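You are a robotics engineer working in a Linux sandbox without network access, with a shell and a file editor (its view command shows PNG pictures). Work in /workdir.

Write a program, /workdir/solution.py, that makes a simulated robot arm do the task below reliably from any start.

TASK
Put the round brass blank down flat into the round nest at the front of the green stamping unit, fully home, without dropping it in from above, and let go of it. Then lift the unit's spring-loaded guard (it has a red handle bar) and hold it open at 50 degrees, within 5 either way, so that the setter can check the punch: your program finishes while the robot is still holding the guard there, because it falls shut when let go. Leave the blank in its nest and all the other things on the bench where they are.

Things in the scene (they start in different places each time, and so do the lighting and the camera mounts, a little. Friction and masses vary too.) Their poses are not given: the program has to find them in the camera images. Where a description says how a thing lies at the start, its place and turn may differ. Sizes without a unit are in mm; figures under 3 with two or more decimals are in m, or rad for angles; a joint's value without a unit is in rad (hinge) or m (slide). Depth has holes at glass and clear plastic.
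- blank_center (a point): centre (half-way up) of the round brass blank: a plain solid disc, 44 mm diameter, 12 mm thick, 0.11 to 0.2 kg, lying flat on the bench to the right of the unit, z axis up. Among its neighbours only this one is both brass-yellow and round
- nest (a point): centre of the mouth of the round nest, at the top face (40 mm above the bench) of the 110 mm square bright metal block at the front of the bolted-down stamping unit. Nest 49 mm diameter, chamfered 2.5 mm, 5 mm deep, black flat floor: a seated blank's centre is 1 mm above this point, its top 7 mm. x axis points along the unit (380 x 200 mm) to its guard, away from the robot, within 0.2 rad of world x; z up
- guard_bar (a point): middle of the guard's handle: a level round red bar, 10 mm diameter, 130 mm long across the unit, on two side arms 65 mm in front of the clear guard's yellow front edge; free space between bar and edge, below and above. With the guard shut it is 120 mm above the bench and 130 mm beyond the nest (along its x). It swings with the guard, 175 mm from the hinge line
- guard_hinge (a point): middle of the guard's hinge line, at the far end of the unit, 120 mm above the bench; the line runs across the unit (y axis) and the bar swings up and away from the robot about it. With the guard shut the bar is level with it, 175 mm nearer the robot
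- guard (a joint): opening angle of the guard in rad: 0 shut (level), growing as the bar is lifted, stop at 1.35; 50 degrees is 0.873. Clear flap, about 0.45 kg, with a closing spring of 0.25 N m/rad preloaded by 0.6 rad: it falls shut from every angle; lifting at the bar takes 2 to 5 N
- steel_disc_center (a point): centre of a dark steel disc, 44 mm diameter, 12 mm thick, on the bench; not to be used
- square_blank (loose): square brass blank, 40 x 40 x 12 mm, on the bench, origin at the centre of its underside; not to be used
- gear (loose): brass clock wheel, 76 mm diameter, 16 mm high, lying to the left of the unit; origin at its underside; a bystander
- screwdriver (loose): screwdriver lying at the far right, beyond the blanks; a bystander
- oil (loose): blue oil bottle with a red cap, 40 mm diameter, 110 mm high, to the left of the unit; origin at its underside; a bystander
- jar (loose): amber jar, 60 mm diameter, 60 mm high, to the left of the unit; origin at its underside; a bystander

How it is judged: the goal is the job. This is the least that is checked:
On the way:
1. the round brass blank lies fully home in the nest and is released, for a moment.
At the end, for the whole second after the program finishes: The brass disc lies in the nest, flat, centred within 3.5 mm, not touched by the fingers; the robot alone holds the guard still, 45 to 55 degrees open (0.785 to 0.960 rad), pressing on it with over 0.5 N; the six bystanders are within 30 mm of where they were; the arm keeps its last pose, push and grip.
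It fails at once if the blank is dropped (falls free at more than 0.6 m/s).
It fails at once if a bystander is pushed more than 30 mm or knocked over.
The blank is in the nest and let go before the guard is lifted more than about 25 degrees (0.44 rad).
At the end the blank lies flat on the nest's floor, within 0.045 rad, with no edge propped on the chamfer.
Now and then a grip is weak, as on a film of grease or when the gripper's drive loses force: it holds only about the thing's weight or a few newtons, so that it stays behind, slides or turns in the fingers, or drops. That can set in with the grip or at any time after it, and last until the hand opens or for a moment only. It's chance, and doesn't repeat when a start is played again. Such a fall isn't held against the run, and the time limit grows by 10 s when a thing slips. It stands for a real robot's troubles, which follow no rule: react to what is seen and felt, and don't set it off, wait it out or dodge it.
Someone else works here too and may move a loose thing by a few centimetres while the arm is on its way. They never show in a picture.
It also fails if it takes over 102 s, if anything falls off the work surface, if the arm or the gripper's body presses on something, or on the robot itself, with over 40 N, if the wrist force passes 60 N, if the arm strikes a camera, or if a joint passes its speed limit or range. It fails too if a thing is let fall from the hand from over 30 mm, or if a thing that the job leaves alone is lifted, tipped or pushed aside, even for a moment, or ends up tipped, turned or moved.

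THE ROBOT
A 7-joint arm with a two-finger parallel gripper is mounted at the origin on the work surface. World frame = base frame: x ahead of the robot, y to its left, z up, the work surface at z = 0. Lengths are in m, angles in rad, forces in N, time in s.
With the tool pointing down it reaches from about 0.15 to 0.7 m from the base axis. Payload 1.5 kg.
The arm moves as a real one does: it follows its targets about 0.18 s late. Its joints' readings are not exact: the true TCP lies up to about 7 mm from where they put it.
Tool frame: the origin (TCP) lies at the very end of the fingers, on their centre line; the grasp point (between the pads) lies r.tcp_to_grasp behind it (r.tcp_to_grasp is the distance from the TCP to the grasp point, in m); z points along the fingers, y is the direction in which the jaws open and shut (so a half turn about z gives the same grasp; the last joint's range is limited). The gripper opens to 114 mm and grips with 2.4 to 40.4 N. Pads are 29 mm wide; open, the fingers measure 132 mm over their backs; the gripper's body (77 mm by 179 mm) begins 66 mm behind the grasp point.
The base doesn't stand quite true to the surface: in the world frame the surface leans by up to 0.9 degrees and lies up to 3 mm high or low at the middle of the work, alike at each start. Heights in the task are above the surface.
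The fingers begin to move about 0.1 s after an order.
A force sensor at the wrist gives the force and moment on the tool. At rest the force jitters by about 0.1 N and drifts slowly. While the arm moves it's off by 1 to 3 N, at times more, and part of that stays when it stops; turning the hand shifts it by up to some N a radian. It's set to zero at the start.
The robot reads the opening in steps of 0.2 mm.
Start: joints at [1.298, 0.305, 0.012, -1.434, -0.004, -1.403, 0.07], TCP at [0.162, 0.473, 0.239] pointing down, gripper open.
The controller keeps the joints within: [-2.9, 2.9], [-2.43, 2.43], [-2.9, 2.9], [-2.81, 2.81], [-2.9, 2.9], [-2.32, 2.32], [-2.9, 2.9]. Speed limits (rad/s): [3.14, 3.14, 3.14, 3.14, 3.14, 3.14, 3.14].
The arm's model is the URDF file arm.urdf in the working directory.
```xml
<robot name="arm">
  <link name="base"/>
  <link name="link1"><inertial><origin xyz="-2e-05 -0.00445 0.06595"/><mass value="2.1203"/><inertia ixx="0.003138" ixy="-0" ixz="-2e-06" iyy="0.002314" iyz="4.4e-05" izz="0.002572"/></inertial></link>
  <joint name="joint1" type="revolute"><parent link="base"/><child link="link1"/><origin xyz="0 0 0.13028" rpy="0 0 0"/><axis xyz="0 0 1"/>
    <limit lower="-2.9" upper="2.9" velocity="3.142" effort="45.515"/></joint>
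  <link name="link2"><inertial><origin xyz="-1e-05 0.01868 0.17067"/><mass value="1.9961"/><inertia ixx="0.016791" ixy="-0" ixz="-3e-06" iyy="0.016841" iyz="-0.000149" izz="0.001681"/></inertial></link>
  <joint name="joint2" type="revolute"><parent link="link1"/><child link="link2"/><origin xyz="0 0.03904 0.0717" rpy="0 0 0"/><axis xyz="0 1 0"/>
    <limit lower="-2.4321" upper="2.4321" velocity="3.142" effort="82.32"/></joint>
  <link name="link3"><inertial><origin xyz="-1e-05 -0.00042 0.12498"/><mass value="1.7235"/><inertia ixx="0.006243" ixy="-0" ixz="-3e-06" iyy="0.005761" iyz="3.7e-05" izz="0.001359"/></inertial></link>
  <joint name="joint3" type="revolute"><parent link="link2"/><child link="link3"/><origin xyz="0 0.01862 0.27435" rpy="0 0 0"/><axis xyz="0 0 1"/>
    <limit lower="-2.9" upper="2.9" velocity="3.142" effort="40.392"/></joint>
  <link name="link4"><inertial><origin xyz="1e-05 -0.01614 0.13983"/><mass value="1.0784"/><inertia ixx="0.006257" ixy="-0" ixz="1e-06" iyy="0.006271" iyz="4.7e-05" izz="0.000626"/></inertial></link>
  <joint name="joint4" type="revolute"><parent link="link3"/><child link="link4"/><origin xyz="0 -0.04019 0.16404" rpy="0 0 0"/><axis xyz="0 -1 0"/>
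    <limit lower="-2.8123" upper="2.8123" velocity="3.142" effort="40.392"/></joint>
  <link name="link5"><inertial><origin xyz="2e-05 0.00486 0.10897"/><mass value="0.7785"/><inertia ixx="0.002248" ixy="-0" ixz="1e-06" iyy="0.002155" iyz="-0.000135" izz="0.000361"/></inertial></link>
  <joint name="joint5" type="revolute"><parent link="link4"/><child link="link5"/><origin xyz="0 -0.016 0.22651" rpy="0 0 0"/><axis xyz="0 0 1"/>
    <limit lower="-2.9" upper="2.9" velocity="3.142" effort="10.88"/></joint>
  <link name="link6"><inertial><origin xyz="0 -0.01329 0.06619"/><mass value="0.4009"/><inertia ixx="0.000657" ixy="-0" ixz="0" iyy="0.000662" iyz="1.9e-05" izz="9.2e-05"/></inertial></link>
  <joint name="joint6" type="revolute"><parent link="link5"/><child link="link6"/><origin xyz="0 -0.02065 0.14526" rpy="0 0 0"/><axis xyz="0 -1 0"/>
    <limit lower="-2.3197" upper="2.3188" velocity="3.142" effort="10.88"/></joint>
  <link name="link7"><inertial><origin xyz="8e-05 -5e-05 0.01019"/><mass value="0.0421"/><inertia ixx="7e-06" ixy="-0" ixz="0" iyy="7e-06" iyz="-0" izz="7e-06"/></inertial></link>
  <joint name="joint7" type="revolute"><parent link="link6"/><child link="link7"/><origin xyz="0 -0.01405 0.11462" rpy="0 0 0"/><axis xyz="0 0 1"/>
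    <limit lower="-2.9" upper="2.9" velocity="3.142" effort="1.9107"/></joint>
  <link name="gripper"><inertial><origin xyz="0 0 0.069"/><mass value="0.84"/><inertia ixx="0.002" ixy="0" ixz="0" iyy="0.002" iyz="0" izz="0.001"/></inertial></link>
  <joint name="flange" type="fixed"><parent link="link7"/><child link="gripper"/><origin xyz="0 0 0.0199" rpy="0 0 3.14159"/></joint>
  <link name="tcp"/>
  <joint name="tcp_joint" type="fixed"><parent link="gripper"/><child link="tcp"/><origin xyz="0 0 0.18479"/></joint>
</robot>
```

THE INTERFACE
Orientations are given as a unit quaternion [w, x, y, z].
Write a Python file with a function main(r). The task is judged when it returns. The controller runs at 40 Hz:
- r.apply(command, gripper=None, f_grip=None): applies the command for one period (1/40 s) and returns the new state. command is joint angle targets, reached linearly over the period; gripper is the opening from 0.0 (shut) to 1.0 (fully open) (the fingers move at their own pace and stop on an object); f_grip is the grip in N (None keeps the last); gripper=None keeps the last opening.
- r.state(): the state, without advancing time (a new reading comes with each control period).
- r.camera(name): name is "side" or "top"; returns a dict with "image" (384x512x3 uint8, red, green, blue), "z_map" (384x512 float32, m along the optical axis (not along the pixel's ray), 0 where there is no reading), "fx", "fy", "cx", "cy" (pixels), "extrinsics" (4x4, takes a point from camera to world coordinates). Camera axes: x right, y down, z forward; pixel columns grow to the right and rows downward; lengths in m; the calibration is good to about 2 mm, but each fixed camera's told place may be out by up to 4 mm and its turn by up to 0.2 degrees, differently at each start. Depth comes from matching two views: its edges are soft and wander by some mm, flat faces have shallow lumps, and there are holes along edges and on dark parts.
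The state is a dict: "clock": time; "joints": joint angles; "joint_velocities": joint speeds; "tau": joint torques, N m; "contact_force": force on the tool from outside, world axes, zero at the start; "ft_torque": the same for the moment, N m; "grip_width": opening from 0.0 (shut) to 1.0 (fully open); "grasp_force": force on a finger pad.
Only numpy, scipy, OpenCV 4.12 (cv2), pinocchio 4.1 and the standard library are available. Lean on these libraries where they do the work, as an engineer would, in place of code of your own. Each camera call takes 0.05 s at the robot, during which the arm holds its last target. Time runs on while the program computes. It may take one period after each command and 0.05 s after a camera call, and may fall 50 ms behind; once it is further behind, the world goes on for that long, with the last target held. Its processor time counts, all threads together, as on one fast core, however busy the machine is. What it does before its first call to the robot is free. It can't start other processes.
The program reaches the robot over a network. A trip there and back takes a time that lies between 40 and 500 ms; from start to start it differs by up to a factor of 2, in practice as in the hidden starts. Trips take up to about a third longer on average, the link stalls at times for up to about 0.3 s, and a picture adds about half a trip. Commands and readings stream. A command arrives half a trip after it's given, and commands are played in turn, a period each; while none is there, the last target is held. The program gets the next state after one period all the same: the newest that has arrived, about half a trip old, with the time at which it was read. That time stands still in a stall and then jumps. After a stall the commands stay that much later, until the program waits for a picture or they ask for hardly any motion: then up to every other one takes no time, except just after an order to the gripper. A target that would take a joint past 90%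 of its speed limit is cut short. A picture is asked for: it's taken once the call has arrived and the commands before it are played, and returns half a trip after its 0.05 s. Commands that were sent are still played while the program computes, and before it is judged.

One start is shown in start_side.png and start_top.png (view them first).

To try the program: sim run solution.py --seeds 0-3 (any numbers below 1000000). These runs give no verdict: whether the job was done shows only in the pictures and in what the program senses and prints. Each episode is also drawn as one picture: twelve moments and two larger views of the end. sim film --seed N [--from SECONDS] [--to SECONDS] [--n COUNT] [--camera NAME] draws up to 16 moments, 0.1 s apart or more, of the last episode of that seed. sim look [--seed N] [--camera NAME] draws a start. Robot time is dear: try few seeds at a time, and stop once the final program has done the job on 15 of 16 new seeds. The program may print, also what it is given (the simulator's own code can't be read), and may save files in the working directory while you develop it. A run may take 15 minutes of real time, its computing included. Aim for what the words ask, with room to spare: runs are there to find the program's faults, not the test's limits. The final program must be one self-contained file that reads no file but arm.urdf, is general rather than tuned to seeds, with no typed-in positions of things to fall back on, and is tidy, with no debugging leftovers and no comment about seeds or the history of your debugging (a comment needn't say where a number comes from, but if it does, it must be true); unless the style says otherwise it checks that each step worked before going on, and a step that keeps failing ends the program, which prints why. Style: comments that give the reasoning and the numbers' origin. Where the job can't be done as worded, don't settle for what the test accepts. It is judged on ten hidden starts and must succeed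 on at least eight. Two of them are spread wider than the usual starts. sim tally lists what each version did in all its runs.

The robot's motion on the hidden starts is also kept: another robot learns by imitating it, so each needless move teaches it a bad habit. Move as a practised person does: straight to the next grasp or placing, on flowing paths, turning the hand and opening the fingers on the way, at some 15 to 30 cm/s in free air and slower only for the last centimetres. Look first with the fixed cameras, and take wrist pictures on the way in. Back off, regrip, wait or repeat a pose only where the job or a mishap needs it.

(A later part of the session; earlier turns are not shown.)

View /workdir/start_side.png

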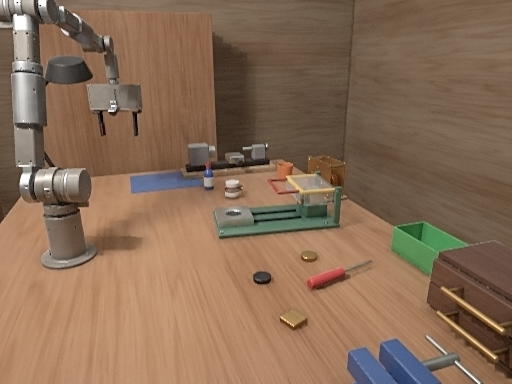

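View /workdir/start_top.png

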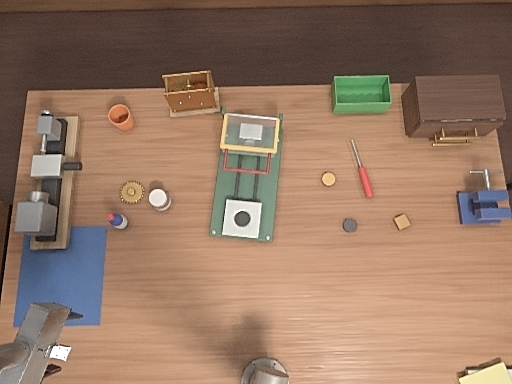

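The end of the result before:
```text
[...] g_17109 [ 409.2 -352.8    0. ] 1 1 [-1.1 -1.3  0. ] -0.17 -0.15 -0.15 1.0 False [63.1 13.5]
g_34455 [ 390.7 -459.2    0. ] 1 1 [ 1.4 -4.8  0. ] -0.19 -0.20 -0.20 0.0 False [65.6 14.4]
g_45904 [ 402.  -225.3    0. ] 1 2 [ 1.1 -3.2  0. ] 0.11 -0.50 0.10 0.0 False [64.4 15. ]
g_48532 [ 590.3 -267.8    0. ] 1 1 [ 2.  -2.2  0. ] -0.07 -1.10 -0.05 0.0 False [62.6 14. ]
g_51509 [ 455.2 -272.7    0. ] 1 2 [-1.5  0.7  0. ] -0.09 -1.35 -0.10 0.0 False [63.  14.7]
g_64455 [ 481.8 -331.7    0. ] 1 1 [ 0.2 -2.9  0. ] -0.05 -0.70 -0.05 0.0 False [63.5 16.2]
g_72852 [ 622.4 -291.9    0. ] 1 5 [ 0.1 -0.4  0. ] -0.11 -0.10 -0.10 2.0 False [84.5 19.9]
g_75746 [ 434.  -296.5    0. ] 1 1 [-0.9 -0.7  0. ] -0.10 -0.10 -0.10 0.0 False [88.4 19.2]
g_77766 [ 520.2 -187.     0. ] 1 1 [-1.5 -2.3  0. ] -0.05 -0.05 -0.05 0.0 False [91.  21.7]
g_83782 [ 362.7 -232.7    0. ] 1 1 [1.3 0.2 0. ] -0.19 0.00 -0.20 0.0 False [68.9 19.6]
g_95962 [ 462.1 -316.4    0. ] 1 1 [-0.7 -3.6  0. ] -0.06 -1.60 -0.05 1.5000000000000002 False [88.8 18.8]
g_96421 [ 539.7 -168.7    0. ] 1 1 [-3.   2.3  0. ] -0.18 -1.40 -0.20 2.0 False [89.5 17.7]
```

```bash
cd /workdir; python3 - <<'E'
s=open('solution.py').read()
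s=s.replace('''    def project(self, points):''','''    def raised(self, mask=True, size=2):
        """The points in `mask` that stand above the bench; specks under `size` pixels are noise."""
        mask = (mask & self.valid & (self.points[..., 2] > 0.0055)).astype(np.uint8)
        return self.points[ndimage.binary_opening(mask, np.ones((size, size)))]

    def project(self, points):''')
s=s.replace('''    mask = view.valid & (z > 0.006) & (z < ceiling) & (x > 0.15) & (x < 0.78) & (y > -0.65)
    mask = cv2.morphologyEx((mask & is_brass(view.image)).astype(np.uint8), cv2.MORPH_OPEN, np.ones((3, 3)))
    points = view.points[mask > 0]
''','''    points = view.raised(is_brass(view.image) & (z < ceiling) & (x > 0.15) & (x < 0.78) & (y > -0.65), size=3)
''').replace("low = view.points[view.valid & (view.points[..., 2] > 0.005)]","low = view.raised()").replace("tall = self.top.points[self.top.valid & (abs(self.top.points[..., 2] - 0.11) < 0.05)]","tall = self.top.raised(abs(self.top.points[..., 2] - 0.11) < 0.05)")
open('solution.py','w').write(s)
E
cat >> dev/t1.py <<'E'
    for p in brass_patches(j.side,j.unit,.03):
        if len(j.other_brass)>1: print('     ',p.mean(0)*1e3,len(p),p.std(0)*1e3,np.median(j.side.colour(j.side.project(p)[None])[0],0))
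E
python3 dev/t1.py
```

```text
g0_894. [ 525.4 -243.3    0. ] 1 1 [-1.1 -1.   0. ] -0.19 -0.20 -0.20 0.0 False [171.7  21.9]
g1_896. [ 543.2 -172.4    0. ] 1 1 [-2.7 -1.7  0. ] -0.16 -0.15 -0.15 0.0 False [69.6 20.6]
g2_895. [ 508.7 -256.4    0. ] 1 1 [-2.   2.2  0. ] 0.18 0.20 0.20 0.0 False [73.7 23.1]
g3_898. [ 433.5 -301.6    0. ] 1 1 [-1.1 -1.5  0. ] 0.05 0.05 0.05 1.5000000000000002 False [68.6 20.1]
g_05530 [ 446.5 -301.4    0. ] 1 1 [-0.7  2.7  0. ] -0.13 -0.15 -0.15 0.5 False [68.2 21. ]
g_06823 [ 614.1 -337.6    0. ] 1 1 [-0.8 -6.4  0. ] 0.15 0.15 0.15 0.5 False [66.2 20.8]
g_10234 [ 440.5 -168.     0. ] 1 2 [-1.2  0.4  0. ] 0.12 0.10 0.10 2.0 False [72.1 22.5]
      [ 376.6 -249.6   10.4] 167 [12.  11.6  1.8] [98.1 75.5 47.7]
      [ 439.3 -167.    11. ] 116 [10.4 11.7  1.7] [89.5 68.5 43.7]
      [ 491.6 -332.5   10.9] 92 [11.7 11.5  1.7] [42.  31.7 24.5]
g_14074 [ 436.2 -398.1    0. ] 1 1 [-0.1 -0.6  0. ] -0.16 -0.15 -0.15 2.5 False [79.9 25.9]
g_17109 [ 409.2 -353.1    0. ] 1 1 [-1.2 -1.1  0. ] -0.17 -0.15 -0.15 1.0 False [71.9 21.2]
g_34455 [ 390.9 -459.2    0. ] 1 1 [ 1.  -4.7  0. ] -0.19 -0.20 -0.20 0.0 False [72.2 23.3]
g_45904 [ 401.7 -225.3    0. ] 1 2 [ 1.4 -3.5  0. ] 0.11 0.10 0.10 0.0 False [70.8 23.6]
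      [ 371.3 -308.6   10.5] 187 [11.3 12.1  1.8] [207.8 169.2 115. ]
      [ 402.6 -229.3   10.8] 151 [11.6 11.4  1.9] [196.3 158.  108.9]
      [732.9  -4.   16.2] 68 [9.8 9.9 6.5] [84.4 76.4 54.3]
g_48532 [ 590.5 -267.6    0. ] 1 1 [ 1.7 -2.6  0. ] -0.07 -0.05 -0.05 0.0 False [68.9 22.9]
g_51509 [ 455.4 -272.9    0. ] 1 2 [-1.8  0.5  0. ] -0.09 -0.10 -0.10 0.0 False [66.7 20.9]
      [ 480.3 -480.7   11.4] 301 [12.2 11.8  1.6] [252.6 213.8 146.3]
      [ 453.  -274.3   12.4] 156 [11.3 11.2  2.2] [254.3 240.3 173.4]
      [ 480.6 -479.9   11.3] 303 [12.3 12.   1.6] [252.5 213.6 146. ]
g_64455 [ 481.8 -331.6    0. ] 1 1 [ 0.2 -3.1  0. ] -0.05 -0.60 -0.05 0.0 False [69.1 22.1]
g_72852 [ 622.4 -291.9    0. ] 1 6 [-0.1 -0.8  0. ] -0.11 -0.10 -0.10 2.0 False [70.5 27.8]
      [ 389.8 -333.    11.1] 223 [12.5 11.6  2.1] [175.4 134.8  91.5]
      [ 623.3 -292.9   10.6] 143 [11.2 11.7  1.7] [180.9 140.2  92.6]
      [760.1 -30.2  15.5] 97 [11.4  9.9  5.3] [93.  90.3 70.8]
      [ 497.3 -379.8   10.3] 90 [12.9 10.9  1.7] [100.5  75.8  60.5]
      [758.8  18.7  20.1] 70 [11.2 11.5  3.9] [69.1 66.9 50. ]
      [583.8 162.7  16.1] 46 [15.  11.1  1.3] [141.6 137.8 113. ]
      [ 390.2 -331.4   10.9] 231 [12.6 12.7  2.2] [175.1 134.6  91.5]
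g_75746 [ 433.6 -296.7    0. ] 1 1 [-0.4 -0.5  0. ] -0.10 -0.10 -0.10 0.0 False [66.  20.4]
g_77766 [ 520.1 -187.1    0. ] 1 1 [-1.2 -2.3  0. ] -0.05 -0.05 -0.05 0.0 False [68.1 21.7]
g_83782 [ 362.7 -232.6    0. ] 1 1 [ 1.5 -0.1  0. ] -0.19 -0.20 -0.20 0.0 False [66.1 20.7]
g_95962 [ 462.  -316.3    0. ] 1 1 [-0.5 -3.8  0. ] -0.06 -0.05 -0.05 1.5000000000000002 False [68.6 20.5]
g_96421 [ 539.8 -168.6    0. ] 1 1 [-2.9  2.1  0. ] -0.18 -0.20 -0.20 2.0 False [71.9 27.6]
```

```bash
cd /workdir; cat > dev/t3.py <<'E'
import sys,glob,pickle,time;sys.path.insert(0,'.');from solution import *
np.set_printoptions(precision=2,suppress=True,linewidth=200)
for f in sorted(glob.glob('data/g*.pkl')):
    d=pickle.load(open(f,'rb'));t=View(d['top'][0]);s=View(d['side'][0]);u=find_unit(t);us=unit_from_side(s,u)
    b,_=find_blank(t,u)
    P=t.points;m=t.valid&(P[...,2]>.007)&(P[...,2]<.018)&(P[...,1]<-.12)&(P[...,1]>-.55)&(P[...,0]<.68)&(P[...,0]>.25)&(t.image[...,2]>.85*t.image[...,1])&(t.image[...,0]<1.25*t.image[...,1])&(t.image[...,0]>t.image[...,1])
    Q=P[m];c=Q[cKDTree(Q).query_ball_point(Q,.022,return_length=True).argmax()]*[1,1,0];st=Pose(c,np.eye(3))
    o=[]
    for v,sh in((t,0),(s,us.pos-u.pos)):
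        for p in(b.pos,st.pos,b.pos+[.0,.04,-.012]):
            c=np.median(v.colour(v.project(arcs(.01,.012).reshape(-1,3)+p+sh)),0);o.append('%3d %.2f %.2f |'%(c[1],c[1]/c[0],c[2]/c[1]))
        o.append('|')
    print(*o)
E
python3 dev/t3.py
```

```text
167 0.83 0.69 |  89 0.97 1.00 | 120 0.74 0.78 | | 157 0.81 0.67 |  72 0.92 0.95 | 141 0.77 0.74 | |
149 0.79 0.67 |  58 0.96 1.00 | 117 0.73 0.75 | | 255 1.00 0.75 | 213 1.00 1.02 | 197 0.89 0.77 | |
164 0.79 0.70 |  97 0.98 0.99 | 123 0.73 0.80 | | 110 0.74 0.65 |  77 0.97 0.99 | 109 0.72 0.70 | |
148 0.81 0.68 |  78 0.96 0.99 | 117 0.76 0.80 | | 222 0.87 0.71 | 172 0.97 0.99 | 148 0.81 0.77 | |
241 0.95 0.73 | 179 0.98 1.01 | 157 0.79 0.84 | | 135 0.78 0.65 |  77 0.99 1.01 | 130 0.77 0.70 | |
245 0.96 0.72 | 109 0.96 0.98 | 158 0.82 0.88 | | 163 0.80 0.66 |  84 0.90 0.91 | 138 0.75 0.76 | |
170 0.81 0.68 |  81 0.96 0.98 | 138 0.76 0.80 | |  68 0.77 0.63 |  32 0.81 0.84 |  72 0.76 0.68 | |
160 0.81 0.68 |  96 0.96 1.01 | 137 0.75 0.80 | | 130 0.79 0.63 |  60 0.89 0.94 | 129 0.77 0.72 | |
235 0.92 0.72 | 131 0.98 0.99 | 140 0.78 0.83 | | 124 0.78 0.64 |  68 0.95 0.95 | 131 0.75 0.71 | |
162 0.81 0.68 | 110 0.95 1.00 | 150 0.75 0.78 | | 133 0.79 0.64 |  91 0.83 0.88 | 141 0.75 0.74 | |
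163 0.82 0.68 |  76 0.96 1.00 | 127 0.75 0.78 | | 161 0.81 0.68 |  82 0.86 0.91 | 153 0.79 0.76 | |
159 0.82 0.68 |  78 0.95 0.99 | 123 0.75 0.79 | | 133 0.80 0.65 |  90 0.94 0.95 | 128 0.77 0.75 | |
164 0.82 0.69 |  90 0.92 0.99 | 129 0.76 0.80 | | 245 0.96 0.71 | 123 0.97 1.00 | 213 0.90 0.78 | |
160 0.80 0.70 |  88 0.91 0.97 | 123 0.75 0.80 | | 160 0.79 0.68 | 102 0.95 0.99 | 129 0.76 0.76 | |
167 0.81 0.68 | 103 0.97 0.98 | 133 0.74 0.80 | | 143 0.78 0.65 |  75 0.83 0.87 | 132 0.74 0.73 | |
174 0.83 0.69 |  90 0.95 1.01 | 129 0.75 0.81 | | 137 0.81 0.65 | 118 0.92 0.96 | 135 0.78 0.75 | |
173 0.82 0.69 |  88 0.87 0.95 | 126 0.74 0.76 | |  85 0.75 0.60 |  46 0.83 0.87 | 106 0.74 0.70 | |
185 0.82 0.69 |  91 0.98 0.97 | 147 0.76 0.82 | | 109 0.76 0.64 |  79 0.90 0.93 | 120 0.74 0.71 | |
226 0.89 0.71 | 153 0.96 1.02 | 140 0.74 0.80 | | 108 0.79 0.60 |  37 0.85 0.87 | 128 0.74 0.74 | |
226 0.89 0.72 | 156 0.96 0.98 | 138 0.77 0.82 | | 125 0.78 0.66 |  57 0.93 0.96 | 123 0.78 0.67 | |
```

```bash
cd /workdir; python3 - <<'E'
s=open('solution.py').read()
a=s.index('def brass_patches');b=s.index('def resting_pose')
s=s[:a]+'''def brass_patches(view, unit, bench_only=False):
    """Points of each low, blank-sized brass surface to the right of the unit, or on it."""
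    x, y, z = np.moveaxis(view.points, -1, 0)
    low = z < (0.030 if bench_only else 0.065)
    points = view.raised(is_brass(view.image) & low & (x > 0.15) & (x < 0.78) & (y > -0.65), size=3)
    local = to_local(unit, points)
    on_unit = (local[:, 1] > PLATE[0, 1] - 0.005) & (local[:, 0] > PLATE[0, 0] - 0.005)
    points = points[(local[:, 1] < PLATE[1, 1]) & ~(on_unit & bench_only)]
    crowd = cKDTree(points).query_ball_point(points, BLANK_RADIUS, return_length=True)
    patches = []
    while len(crowd) and crowd.max() >= 30:     # a blank covers some 100 to 300 pixels
        seed = crowd.argmax()
        centre = points[seed]
        for _ in range(3):
            distance = np.linalg.norm(points - centre, axis=1) / BLANK_RADIUS
            patch = points[distance < 1.3]
            centre = patch.mean(axis=0)
        crowd[distance < 1.6] = crowd[seed] = 0
        # A blank's top spreads 11 mm (sd) both ways and then ends; a wooden wall is thin or goes on.
        broad = np.linalg.eigvalsh(np.cov(patch[:, :2].T))[0] > 0.007 ** 2
        alone = (distance < 1.6).sum() < 1.2 * len(patch)
        # The steel disc's rim mirrors the wood, so the middle has to be brass as well.
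        if broad and alone and view.shows_brass(centre) and not any(near(centre, p.mean(axis=0)) for p in patches):
            patches.append(patch)
    return patches


'''+s[b:]
s=s.replace("brass_patches(top, unit, ceiling=0.065)","brass_patches(top, unit)").replace("ceiling=0.030)","bench_only=True)")
s=s.replace('''    def depth_error(self''','''    def shows_brass(self, point):
        ring = point + arcs(0.008, 0.0, count=2).reshape(-1, 3)
        return is_brass(np.median(self.colour(self.project(ring)), axis=0))

    def depth_error(self''')
s=s.replace('''        colour = np.median(self.side.colour(self.side.project(face)), axis=0)
        gaps = self.side.depth_error(face)
        return is_brass(colour) and''','''        gaps = self.side.depth_error(face)
        return self.side.shows_brass(face.mean(axis=0)) and''')
s=s.replace('''    """Yellow to orange-brown: not steel, green paint or red plastic. Wood passes too, so height
    above the bench has to rule that out."""''','''    """Blue over green is 0.60 to 0.75 on brass and 0.84 or more on steel; green over red shuts out
    green paint and red plastic. Wood passes too, so height above the bench has to rule that out."""''').replace("blue < 0.85 * green","blue < 0.81 * green")
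open('solution.py','w').write(s)
E
sed -i 's/j.unit,.03)/j.unit,True)/' dev/t1.py; python3 dev/t1.py; sim run dev/rec.py --seeds 0-1
```

```text
g0_894. [ 525.3 -243.2    0. ] 1 1 [-1. -1.  0.] -0.19 -0.20 -0.20 0.0 False [149.1  50.1]
g1_896. [ 543.2 -172.4    0. ] 1 1 [-2.5 -1.8  0. ] -0.16 -0.15 -0.15 0.0 False [112.   30.9]
g2_895. [ 508.7 -256.4    0. ] 1 1 [-2.   2.2  0. ] 0.18 0.20 0.20 0.0 False [94.3 20.9]
g3_898. [ 433.8 -301.6    0. ] 1 1 [-1.8 -1.6  0. ] 0.05 0.05 0.05 1.5000000000000002 False [67.6 30.4]
g_05530 [ 446.9 -301.3    0. ] 1 1 [-1.1  2.6  0. ] -0.13 -0.15 -0.15 0.5 False [68.9 20.8]
g_06823 [ 613.9 -337.8    0. ] 1 1 [-0.6 -6.2  0. ] 0.15 0.15 0.15 0.5 False [67.3 20.8]
g_10234 [ 440.5 -168.     0. ] 1 2 [-1.2  0.4  0. ] 0.12 0.10 0.10 2.0 False [68.1 21.5]
      [ 376.6 -249.6   10.4] 167 [12.  11.6  1.8] [98.1 75.5 47.7]
      [ 439.3 -167.    11. ] 116 [10.4 11.7  1.7] [89.5 68.5 43.7]
      [ 491.  -326.8   10.9] 53 [11.6  8.3  1.9] [45.  31.2 23.6]
g_14074 [ 436.2 -398.1    0. ] 1 1 [-0.1 -0.6  0. ] -0.16 -0.15 -0.15 2.5 False [68.5 21.2]
g_17109 [ 409.1 -352.9    0. ] 1 1 [-1.1 -1.3  0. ] -0.17 -0.15 -0.15 1.0 False [66.5 20.5]
g_34455 [ 390.9 -459.2    0. ] 1 1 [ 1.  -4.7  0. ] -0.19 -0.20 -0.20 0.0 False [68.7 21.4]
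g_45904 [ 401.7 -225.3    0. ] 1 1 [ 1.4 -3.5  0. ] 0.11 0.10 0.10 0.0 False [70.7 22.5]
g_48532 [ 590.6 -267.8    0. ] 1 1 [ 1.8 -2.4  0. ] -0.07 -0.05 -0.05 0.0 False [71.1 22.5]
g_51509 [ 455.4 -272.9    0. ] 1 1 [-1.8  0.5  0. ] -0.09 -0.10 -0.10 0.0 False [71.1 21.6]
g_64455 [ 481.7 -331.7    0. ] 1 1 [ 0.3 -3.   0. ] -0.05 -0.60 -0.05 0.0 False [70.3 21.3]
g_72852 [ 622.4 -291.9    0. ] 1 1 [-0.1 -0.8  0. ] -0.11 -0.10 -0.10 2.0 False [67.2 22.9]
g_75746 [ 433.6 -296.7    0. ] 1 1 [-0.4 -0.5  0. ] -0.10 -0.10 -0.10 0.0 False [66.3 20. ]
g_77766 [ 520.1 -187.1    0. ] 1 1 [-1.2 -2.3  0. ] -0.05 -0.05 -0.05 0.0 False [76.5 28.5]
g_83782 [ 362.7 -232.6    0. ] 1 1 [1.7 0.  0. ] -0.19 -0.20 -0.20 0.0 False [78.9 24.3]
g_95962 [ 462.  -316.6    0. ] 2 1 [-0.4 -3.5  0. ] -0.06 -0.05 -0.05 1.5000000000000002 False [75.3 20.8]
g_96421 [ 539.8 -168.6    0. ] 1 1 [-2.9  2.1  0. ] -0.18 -0.20 -0.20 2.0 False [66.8 20.4]
seed 0: ran (18.26 s, 0.07 s of it while the program computed)
  peaks (forces smoothed over 0.04 s; joint_speed as a share of its limit): {'wrist_N': 36.05, 'joint_speed': 0.28}
  printed:
      0.8 survey [ 525.3 -243.2    0. ] unit [458.2  87.5   0. ] -0.19 1
      5.1 measure_hand [1.5 2.6 1.3]
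      6.6 pick [-1.5 -0.   6.7] yaw -0.2 w 42.9 F 30.0
      9.2 measure_hand [-2.   1.8  2.7]
     10.4 seat [ 0.5 -0.6  1.4]
     13.3 blank_is_seated True [-0.8 -1.2] F [ 2.4 -0.7 -0.2] w 9.6
     16.7 lift_guard F [-11.8  -0.5   6.4] w 9.6 20.0
    done: blank in the nest, guard held at 51.5 degrees
    rec 03195
seed 1: ran (14.08 s, 0.14 s of it while the program computed)
  peaks (forces smoothed over 0.04 s; joint_speed as a share of its limit): {'wrist_N': 43.35, 'joint_speed': 0.36}
  printed:
      1.0 survey [ 508.7 -256.4    0. ] unit [418.8  34.6   0. ] 0.18 1
      5.5 measure_hand [ 1.3  2.3 -2. ]
      7.1 pick [ 0.  -0.   6.7] yaw 0.2 w 42.9 F 30.0
      9.6 measure_hand [-0.9  1.2 -0.7]
     10.9 seat [ 0.  -0.   1.6]
    stopped: the hand met something on its way to the guard's bar
    rec 22614
seed 0 drawn, picture: /workdir/pics/film_24_0.png
seed 1 drawn, picture: /workdir/pics/film_24_1.png
2 run
```

```bash
cd /workdir; cat > dev/tr.py <<'E'
import sys,pickle;sys.path.insert(0,'.');from solution import *
np.set_printoptions(precision=1,suppress=True,linewidth=200,sign=' ')
d=pickle.load(open('data/r_%s.pkl'%sys.argv[1],'rb'));t0,t1,st=float(sys.argv[2]),float(sys.argv[3]),int(sys.argv[4])
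class R:
    def state(s):return d['log'][0][2]
a=Arm(R());a.base=Pose(*d['base']);u=Pose(*d['unit']);mk={}
for n,i in d['marks']:mk.setdefault(i,[]).append(n)
f=lambda v:' '.join('%6.1f'%x for x in v)
for i,(q,k,s) in enumerate(d['log']):
    if t0<=s['clock']<=t1 and(i%st==0 or i in mk):
        print('%.2f'%s['clock'],f(to_local(u,a.kinematics(q).pos)*1e3),'|',f(to_local(u,a.kinematics(s['joints']).pos)*1e3),'|',f(s['contact_force']@u.rot),'|',f(s['ft_torque']@u.rot*100),'| %.1f %.1f'%(s['grip_width']*114,s['grasp_force']),*mk.get(i,[]))
E
python3 dev/tr.py 03195 9.2 17 3; echo; python3 dev/tr.py 22614 10 14 3
```

View /workdir/pics/film_24_0.png

View /workdir/pics/film_24_1.png

```text
9.22   -1.0   -1.4   55.4 |   -0.6   -1.6   55.7 |   -0.5   -0.2   -1.8 |   -0.6    4.1    0.5 | 42.9 30.0 seat
9.28   -0.7   -1.2   54.7 |   -0.7   -1.6   55.6 |   -0.4    0.0   -1.4 |   -1.6    3.4   -0.0 | 42.9 30.0
9.35    0.3   -0.8   52.1 |   -0.8   -1.5   55.5 |   -0.3    0.0   -1.6 |   -0.5    2.7    0.3 | 42.9 30.0
9.40    1.6   -0.2   48.7 |   -0.8   -1.5   55.5 |   -0.5   -0.0   -1.4 |    1.3    4.4    1.5 | 42.9 30.0
9.45    2.2    0.1   46.2 |   -0.8   -1.4   55.5 |   -0.4    0.0   -1.6 |    0.4    2.5    1.1 | 42.9 30.0
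9.57    2.3    0.1   45.1 |   -0.9   -1.4   55.4 |   -0.3   -0.1   -1.4 |   -1.2    1.4    0.3 | 42.9 30.0
9.64    2.3    0.1   44.2 |   -0.8   -1.3   54.8 |    0.2   -0.4   -1.2 |   -1.6    3.7   -0.3 | 42.9 30.0
9.71    2.3    0.1   43.3 |   -0.5   -1.2   53.6 |   -0.5   -0.1   -1.9 |   -0.8    1.5    0.4 | 42.9 30.0
9.79    2.3    0.1   42.4 |   -0.0   -0.9   51.5 |   -0.7    0.2   -1.4 |    0.5    2.1   -0.0 | 42.9 30.0
9.88    2.3    0.1   41.5 |    0.6   -0.6   48.8 |   -0.8    0.2   -1.6 |    0.0    2.5   -0.9 | 42.9 30.0
9.95    2.3    0.1   40.6 |    1.2   -0.3   46.8 |   -0.6    0.3   -1.9 |    0.7    3.3    0.1 | 42.9 30.0
10.01    2.3    0.1   39.7 |    1.6   -0.2   45.7 |   -0.9    0.3   -2.2 |   -1.9    2.4   -1.3 | 42.9 30.0
10.07    2.3    0.1   38.8 |    1.9   -0.0   44.9 |   -0.4    0.4   -2.0 |   -0.2    2.3   -0.8 | 42.9 30.0
10.17    2.3    0.1   37.9 |    2.4    0.0   43.9 |   -0.8    0.7   -1.8 |   -0.6    2.4   -1.5 | 42.9 30.0
10.25    2.3    0.1   37.2 |    3.0    0.1   43.0 |   -1.0    0.1   -1.4 |    0.6    3.5    0.2 | 42.9 30.0
10.31    2.3    0.1   37.1 |    3.3    0.0   42.3 |   -0.2   -0.2   -1.6 |    1.6    1.2    2.7 | 42.9 30.0
10.40    2.3    0.1   37.1 |    3.0   -0.3   41.1 |   -0.7    0.3   -1.5 |    0.8    3.0   -0.7 | 42.9 30.0
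10.46    2.3    0.1   37.1 |    2.9   -0.4   40.6 |   -0.4    0.3   -0.5 |    0.8    5.5   -0.7 | 42.9 30.0 release
10.50    2.3    0.1   37.1 |    2.9   -0.4   40.5 |   -1.4    0.3    6.9 |    4.3   -6.1   -0.0 | 42.9 35.5
10.61    2.3    0.1   37.1 |    2.9   -0.4   40.4 |   -1.8   -0.2   10.1 |   -2.2   -7.2   -1.3 | 42.9 37.0
10.69    2.3    0.1   37.1 |    2.9   -0.4   40.4 |   -2.2   -0.4   11.3 |  -10.3    6.5   -0.5 | 42.9 37.5
10.78    2.3    0.1   37.1 |    2.9   -0.4   40.4 |   -2.7   -0.6   11.1 |  -12.9   12.8   -0.9 | 42.9 37.5
10.85    2.3    0.1   37.1 |    2.9   -0.4   40.4 |   -2.8   -0.7   10.9 |  -13.6   15.6   -0.1 | 42.9 37.4
10.92    2.3    0.1   37.1 |    2.9   -0.4   40.4 |   -2.8   -0.6   11.1 |  -15.9   16.2   -2.0 | 42.9 37.5
10.97    2.3    0.1   37.1 |    1.7   -0.4   40.5 |   -6.5   -1.3   16.4 |  -15.7   51.3   -1.8 | 45.4 8.1
11.01    2.3    0.1   37.2 |    0.3   -0.4   40.5 |   -8.7   -2.4   19.9 |  -42.0   91.0   -6.6 | 48.1 9.9 reach_bar
11.03    2.3    0.1   37.5 |   -0.9   -0.4   40.6 |  -11.2   -2.0   24.9 |  -20.5  136.3   -1.4 | 50.5 12.3
11.13    2.3    0.1   40.6 |   -4.8   -0.3   40.9 |  -17.3   -1.9   32.0 |  -24.1  239.2   -1.7 | 58.3 16.0
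11.20    2.3    0.1   48.1 |   -5.3   -0.3   41.0 |  -17.6   -1.7   31.7 |  -27.4  242.0   -1.5 | 59.5 16.0
11.29    2.3    0.1   60.1 |   -5.4   -0.3   41.0 |  -17.4   -2.1   31.6 |  -31.8  242.9   -4.5 | 59.7 15.9
11.36    2.3    0.1   76.6 |   -5.5   -0.3   41.0 |  -17.4   -2.1   31.6 |  -32.8  243.2   -3.7 | 59.7 15.9
11.45    2.3    0.1   96.5 |   -5.5   -0.3   41.0 |  -16.5   -2.2   29.1 |  -34.0  232.9   -4.6 | 59.9 14.7
11.53    2.8    0.1  117.5 |   -5.5   -0.3   41.1 |  -12.9   -1.9   18.7 |  -30.2  192.7   -3.5 | 59.9 9.5
11.57    8.7    0.0  137.5 |   -5.4   -0.3   41.2 |   -9.8   -1.5    7.7 |  -23.0  139.1   -2.6 | 59.9 3.8
11.68   23.5   -0.1  152.0 |   -0.6   -1.0   47.9 |   -0.6   -0.8    0.1 |    0.9    4.1    2.4 | 59.9 0.0
11.72   43.5   -0.4  157.7 |   -2.4   -3.9   54.8 |   -0.4   -2.7    0.4 |  -12.5    8.6   -0.1 | 59.9 0.0
11.82   64.5   -0.7  158.1 |    0.1   -2.5   73.5 |   -1.5   -1.4    0.0 |    3.5    4.0   -1.1 | 59.9 0.0
11.89   85.4   -1.0  156.1 |    2.1   -1.7   93.3 |    0.4   -2.0   -1.3 |    2.2    4.3   -0.5 | 58.8 0.0
11.97  104.5   -1.2  148.7 |    5.2   -1.0  115.4 |    0.6   -1.0   -0.2 |    1.1   13.1   -1.1 | 51.4 0.0
12.03  118.4   -1.3  137.7 |    9.8    0.5  128.7 |   -1.9   -0.6    0.1 |    9.8   20.6    1.9 | 46.3 0.0
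12.12  126.7   -1.4  127.1 |   23.5   -1.0  142.4 |    0.1   -0.9    0.5 |   -2.6   22.3   -0.4 | 44.3 0.0
12.18  131.1   -1.4  119.3 |   36.4   -1.4  147.8 |    0.7    0.2    0.5 |    0.7   20.4   -0.7 | 44.0 0.0
12.28  133.4   -1.4  114.3 |   59.3   -1.1  152.9 |   -1.0    2.0    0.3 |    2.1   21.4    0.4 | 44.0 0.0
12.34  135.2   -1.4  110.1 |   76.3   -0.6  151.8 |   -0.4    1.4    1.0 |   -0.3   24.1    0.0 | 44.0 0.0
12.40  136.9   -1.4  106.0 |   90.0   -0.5  147.8 |   -1.8    0.7   -1.0 |   -0.3   22.0    0.4 | 44.0 0.0
12.47  138.0   -1.4  103.2 |  104.6   -0.9  139.7 |   -1.5    1.1    0.8 |    2.1   22.2   -0.1 | 44.0 0.0
12.57  138.3   -1.4  102.5 |  117.0   -3.2  128.6 |   -0.7    2.6   -0.2 |    2.1   27.7    1.1 | 44.0 0.0
12.59  138.3   -1.4  102.5 |  119.6   -4.1  125.9 |   -0.7    0.9   -0.4 |    0.8   28.0    0.5 | 44.0 0.0 grip_bar
13.12  138.3   -1.4  102.5 |  137.7   -1.6  102.9 |   -0.4    0.2    0.1 |    1.2   30.2   -1.5 | 31.7 0.0
13.18  138.3   -1.4  102.5 |  137.9   -1.5  102.7 |   -0.3    0.2    0.1 |    0.2   31.1   -0.9 | 24.4 0.0
13.27  138.3   -1.4  102.5 |  138.1   -1.4  102.7 |   -0.6    0.2   -0.1 |   -1.7   28.8    1.5 | 15.0 0.0
13.34  138.3   -1.4  102.6 |  140.5   -1.3  104.0 |    3.2   -0.4   -1.1 |   -4.6  -16.7   -2.3 | 9.6 20.0 blank_is_seated lift_guard
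13.42  138.3   -1.4  104.4 |  140.5   -1.3  103.9 |    2.7   -0.1   -0.8 |   -7.2  -17.4   -7.8 | 9.6 20.0
13.47  138.6   -1.4  110.2 |  140.5   -1.3  103.9 |    2.5   -0.2   -0.8 |   -3.1  -17.0   -9.3 | 9.6 20.0
13.57  139.3   -1.4  120.1 |  140.5   -1.3  103.9 |    2.6   -0.1   -0.8 |   -2.6  -18.2   -6.1 | 9.6 20.0
13.61  140.9   -1.4  131.9 |  140.5   -1.3  103.9 |    2.7   -0.1   -0.8 |   -4.3  -19.7   -6.6 | 9.6 20.0
13.68  143.3   -1.4  143.6 |  140.5   -1.3  103.9 |    3.0   -0.3   -0.8 |   -7.4  -21.4   -8.5 | 9.6 20.0
13.79  146.5   -1.4  155.2 |  140.5   -1.3  103.9 |    4.5   -0.9   -1.1 |   -8.0  -50.6  -12.0 | 9.6 20.0
13.86  150.5   -1.4  166.5 |  140.4   -1.3  105.0 |    6.7   -0.1   -4.1 |    0.4  -73.4  -11.7 | 9.6 20.0
13.93  155.3   -1.4  177.5 |  140.4   -1.3  109.4 |    7.3   -0.9   -4.6 |    0.4  -60.1   -7.5 | 9.6 20.0
14.02  160.8   -1.4  188.1 |  140.8   -1.3  119.2 |    5.8   -0.0   -4.1 |    4.6  -33.1   -5.7 | 9.6 20.0
14.09  167.0   -1.4  198.4 |  141.7   -1.4  128.8 |    4.2    0.5   -3.4 |    6.6  -14.9   -3.9 | 9.6 20.0
14.16  174.0   -1.4  208.2 |  143.0   -1.4  137.8 |    4.2    1.8   -5.4 |    4.8   -5.2   -4.8 | 9.6 20.0
14.23  181.5   -1.4  217.5 |  145.0   -1.5  148.0 |    3.9    0.8   -6.4 |   14.7    1.4   -2.5 | 9.6 20.0
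14.32  189.5   -1.4  226.0 |  147.9   -1.5  159.3 |    2.1    0.7   -5.1 |   16.3   31.2   -1.6 | 9.6 20.0
14.38  196.2   -1.4  232.4 |  150.7   -1.6  167.8 |    1.0   -0.7   -4.9 |   12.8   66.4   -2.8 | 9.6 20.0
14.44  199.8   -1.4  235.7 |  153.6   -1.6  175.4 |   -1.2    0.7   -7.0 |    5.4   87.9   -7.2 | 9.6 20.0
14.52  200.8   -1.4  236.5 |  158.8   -1.6  187.1 |   -2.0    0.8   -3.5 |   -1.8  103.8   -8.2 | 9.6 20.0
14.61  200.8   -1.4  236.6 |  165.9   -1.7  200.2 |   -4.4   -1.6   -2.1 |  -13.4  137.9  -14.5 | 9.6 20.0
14.68  200.8   -1.4  236.6 |  171.0   -1.7  208.1 |   -7.3   -1.8   -1.0 |  -24.3  170.8  -15.6 | 9.6 20.0
14.77  200.8   -1.4  236.6 |  178.2   -1.7  218.1 |  -10.4   -2.0    3.7 |  -37.3  207.9  -23.8 | 9.6 20.0
14.84  200.8   -1.4  236.6 |  183.5   -1.8  224.5 |  -11.8   -2.2    3.1 |  -41.4  214.8  -24.2 | 9.6 20.0
15.37  200.8   -1.4  236.6 |  189.7   -1.8  231.5 |  -10.8   -2.8    3.6 |  -46.3  206.1  -25.7 | 9.6 20.0
15.43  200.8   -1.4  236.6 |  189.7   -1.8  231.5 |  -10.8   -2.9    3.6 |  -44.4  206.6  -27.5 | 9.6 20.0
15.49  202.0   -1.4  237.6 |  189.7   -1.8  231.5 |  -10.7   -2.9    3.6 |  -46.5  205.7  -25.2 | 9.6 20.0
15.58  206.2   -1.4  240.9 |  189.7   -1.8  231.5 |  -10.7   -2.9    3.6 |  -46.1  206.4  -26.0 | 9.6 20.0
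15.65  211.7   -1.4  245.1 |  189.7   -1.8  231.5 |  -10.6   -3.0    3.6 |  -47.0  206.3  -27.2 | 9.6 20.0
15.73  214.8   -1.4  247.2 |  189.7   -1.8  231.5 |  -10.7   -2.9    3.7 |  -45.4  206.5  -24.8 | 9.6 20.0
15.81  215.4   -1.4  247.6 |  189.8   -1.8  231.6 |  -11.0   -3.1    3.7 |  -48.1  208.1  -26.9 | 9.6 20.0
15.88  215.4   -1.4  247.6 |  190.8   -1.8  232.5 |  -11.3   -2.8    4.7 |  -51.5  218.7  -29.8 | 9.6 20.0
15.97  215.4   -1.4  247.6 |  193.9   -1.8  235.6 |  -13.1   -2.8    5.4 |  -54.2  230.7  -30.3 | 9.6 20.0
16.04  215.4   -1.4  247.6 |  198.8   -1.8  239.8 |  -10.8   -3.5    6.8 |  -55.7  208.8  -32.4 | 9.6 20.0
16.12  215.4   -1.4  247.6 |  202.3   -1.8  242.7 |  -10.9   -2.6    7.0 |  -50.6  202.8  -29.2 | 9.6 20.0
16.67  215.4   -1.4  247.6 |  205.5   -1.9  245.1 |  -11.4   -2.8    6.4 |  -50.2  201.8  -30.4 | 9.6 20.0

10.01    0.7   -1.4   47.7 |   -1.7   -1.9   58.7 |    0.5    0.6   -1.5 |   -0.6    2.8   -1.4 | 42.9 30.0
10.14    0.7   -1.4   46.8 |   -1.4   -1.8   58.3 |    0.8    0.3   -1.0 |    0.6    1.7   -0.8 | 42.9 30.0
10.22    0.7   -1.4   45.9 |   -0.9   -1.9   56.7 |    0.8    0.3   -0.9 |   -0.6    1.4    0.3 | 42.9 30.0
10.30    0.7   -1.4   45.0 |   -0.3   -1.6   54.2 |    1.6   -0.3   -1.4 |    2.2    0.8   -2.0 | 42.9 30.0
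10.37    0.7   -1.4   44.1 |    0.1   -1.4   51.9 |    0.8    0.3   -1.3 |    2.0   -0.8   -0.4 | 42.9 30.0
10.45    0.7   -1.4   43.2 |    0.4   -1.4   49.8 |    0.7    0.7   -0.9 |    2.2    1.3   -2.0 | 42.9 30.0
10.53    0.7   -1.4   42.3 |    0.6   -1.4   48.5 |    0.6    0.3   -1.6 |    1.9    0.4   -1.4 | 42.9 30.0
10.59    0.7   -1.4   41.4 |    0.7   -1.4   47.6 |    1.0    0.6   -1.7 |    0.7    0.8   -0.6 | 42.9 30.0
10.65    0.7   -1.4   40.7 |    0.7   -1.4   46.9 |    0.7    0.5   -1.7 |    0.7    1.4   -3.1 | 42.9 30.0
10.70    0.7   -1.4   40.4 |    0.7   -1.4   46.4 |    0.5    0.5   -1.3 |   -0.1    1.2   -2.1 | 42.9 30.0
10.78    0.7   -1.4   40.4 |    0.8   -1.4   45.6 |    0.4    0.9   -1.6 |    0.6    2.1   -1.6 | 42.9 30.0
10.88    0.7   -1.4   40.4 |    0.7   -1.4   44.3 |    0.6    0.5   -1.6 |    1.5    1.9   -1.5 | 42.9 30.0
10.95    0.7   -1.4   40.4 |    0.7   -1.4   43.9 |   -0.3    1.5    6.0 |    4.3  -10.7   -1.0 | 42.9 34.6
10.96    0.7   -1.4   40.4 |    0.7   -1.4   44.0 |   -0.2    1.1    3.3 |    1.5   10.3   -0.7 | 42.9 32.1 release
11.01    0.7   -1.4   40.4 |    0.7   -1.4   43.9 |   -1.8    1.3    7.2 |    9.2   22.5   -2.0 | 42.9 35.4
11.08    0.7   -1.4   40.4 |    0.8   -1.5   43.9 |   -3.1    1.7   10.8 |   14.8   44.5   -0.3 | 42.9 37.5
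11.19    0.7   -1.4   40.4 |    0.7   -1.4   43.9 |   -4.3    2.3   15.5 |   21.6   60.1   -0.7 | 42.9 40.3
11.28    0.7   -1.4   40.4 |    0.8   -1.4   43.8 |   -4.7    2.3   16.2 |   21.4   70.0   -0.8 | 42.9 40.7
11.35    0.7   -1.4   40.4 |    0.7   -1.4   43.8 |   -4.6    2.2   16.6 |   23.1   74.1   -1.3 | 42.9 40.9
11.42    0.7   -1.4   40.4 |    0.8   -1.4   43.8 |   -4.7    2.3   16.7 |   20.8   73.8    0.5 | 42.9 40.9
11.47    0.7   -1.4   40.4 |    0.7   -1.5   43.8 |   -4.8    2.2   16.8 |   22.0   75.3   -0.6 | 42.9 40.9
11.56    0.7   -1.4   40.4 |   -1.5   -1.5   43.9 |  -11.2    2.8   26.5 |   38.9  138.9    0.3 | 47.4 14.3
11.58    0.7   -1.4   40.5 |   -2.6   -1.5   44.0 |  -13.8    4.0   30.5 |   50.1  171.8   -1.0 | 49.8 16.1 reach_bar
11.64    0.7   -1.4   41.4 |   -5.6   -1.6   44.3 |  -18.2    4.8   38.0 |   89.5  242.9    3.4 | 55.7 19.8
11.71    0.7   -1.4   45.9 |   -7.1   -1.6   44.4 |  -18.9    5.2   38.2 |   91.8  269.8    4.6 | 58.8 20.0
11.78    0.7   -1.4   54.9 |   -7.5   -1.6   44.4 |  -18.8    5.5   38.2 |   91.9  272.5    6.2 | 59.5 20.0
11.86    0.7   -1.4   68.4 |   -7.6   -1.6   44.4 |  -19.0    5.5   38.3 |   92.4  272.7    3.7 | 59.7 20.0
11.95    0.7   -1.4   86.3 |   -7.6   -1.6   44.4 |  -18.9    5.4   38.2 |   91.2  271.7    4.3 | 59.7 20.0
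12.00    0.7   -1.4  106.8 |   -7.6   -1.6   44.4 |  -18.8    5.3   38.0 |   90.3  272.6    3.8 | 59.7 19.9
12.10    2.4   -1.4  127.7 |   -7.6   -1.6   44.5 |  -17.0    5.1   32.7 |   82.1  256.1    3.0 | 59.7 17.4
12.15   11.1   -1.4  146.6 |   -7.6   -1.6   44.6 |  -14.2    3.8   22.9 |   58.3  227.0   -0.4 | 59.9 12.4
12.24   28.3   -1.4  158.1 |    0.8   -1.5   46.1 |    3.7    3.0   -0.5 |   19.1  -27.4   -1.2 | 59.9 0.0
12.32   48.9   -1.4  161.4 |   -2.7   -2.0   55.1 |    1.5   -1.1   -1.7 |   -6.9    4.5   -1.7 | 59.9 0.0
12.39   69.9   -1.4  161.3 |   -3.5   -2.6   66.1 |    1.6   -0.4   -0.5 |   -1.1    3.7   -1.1 | 59.9 0.0
```

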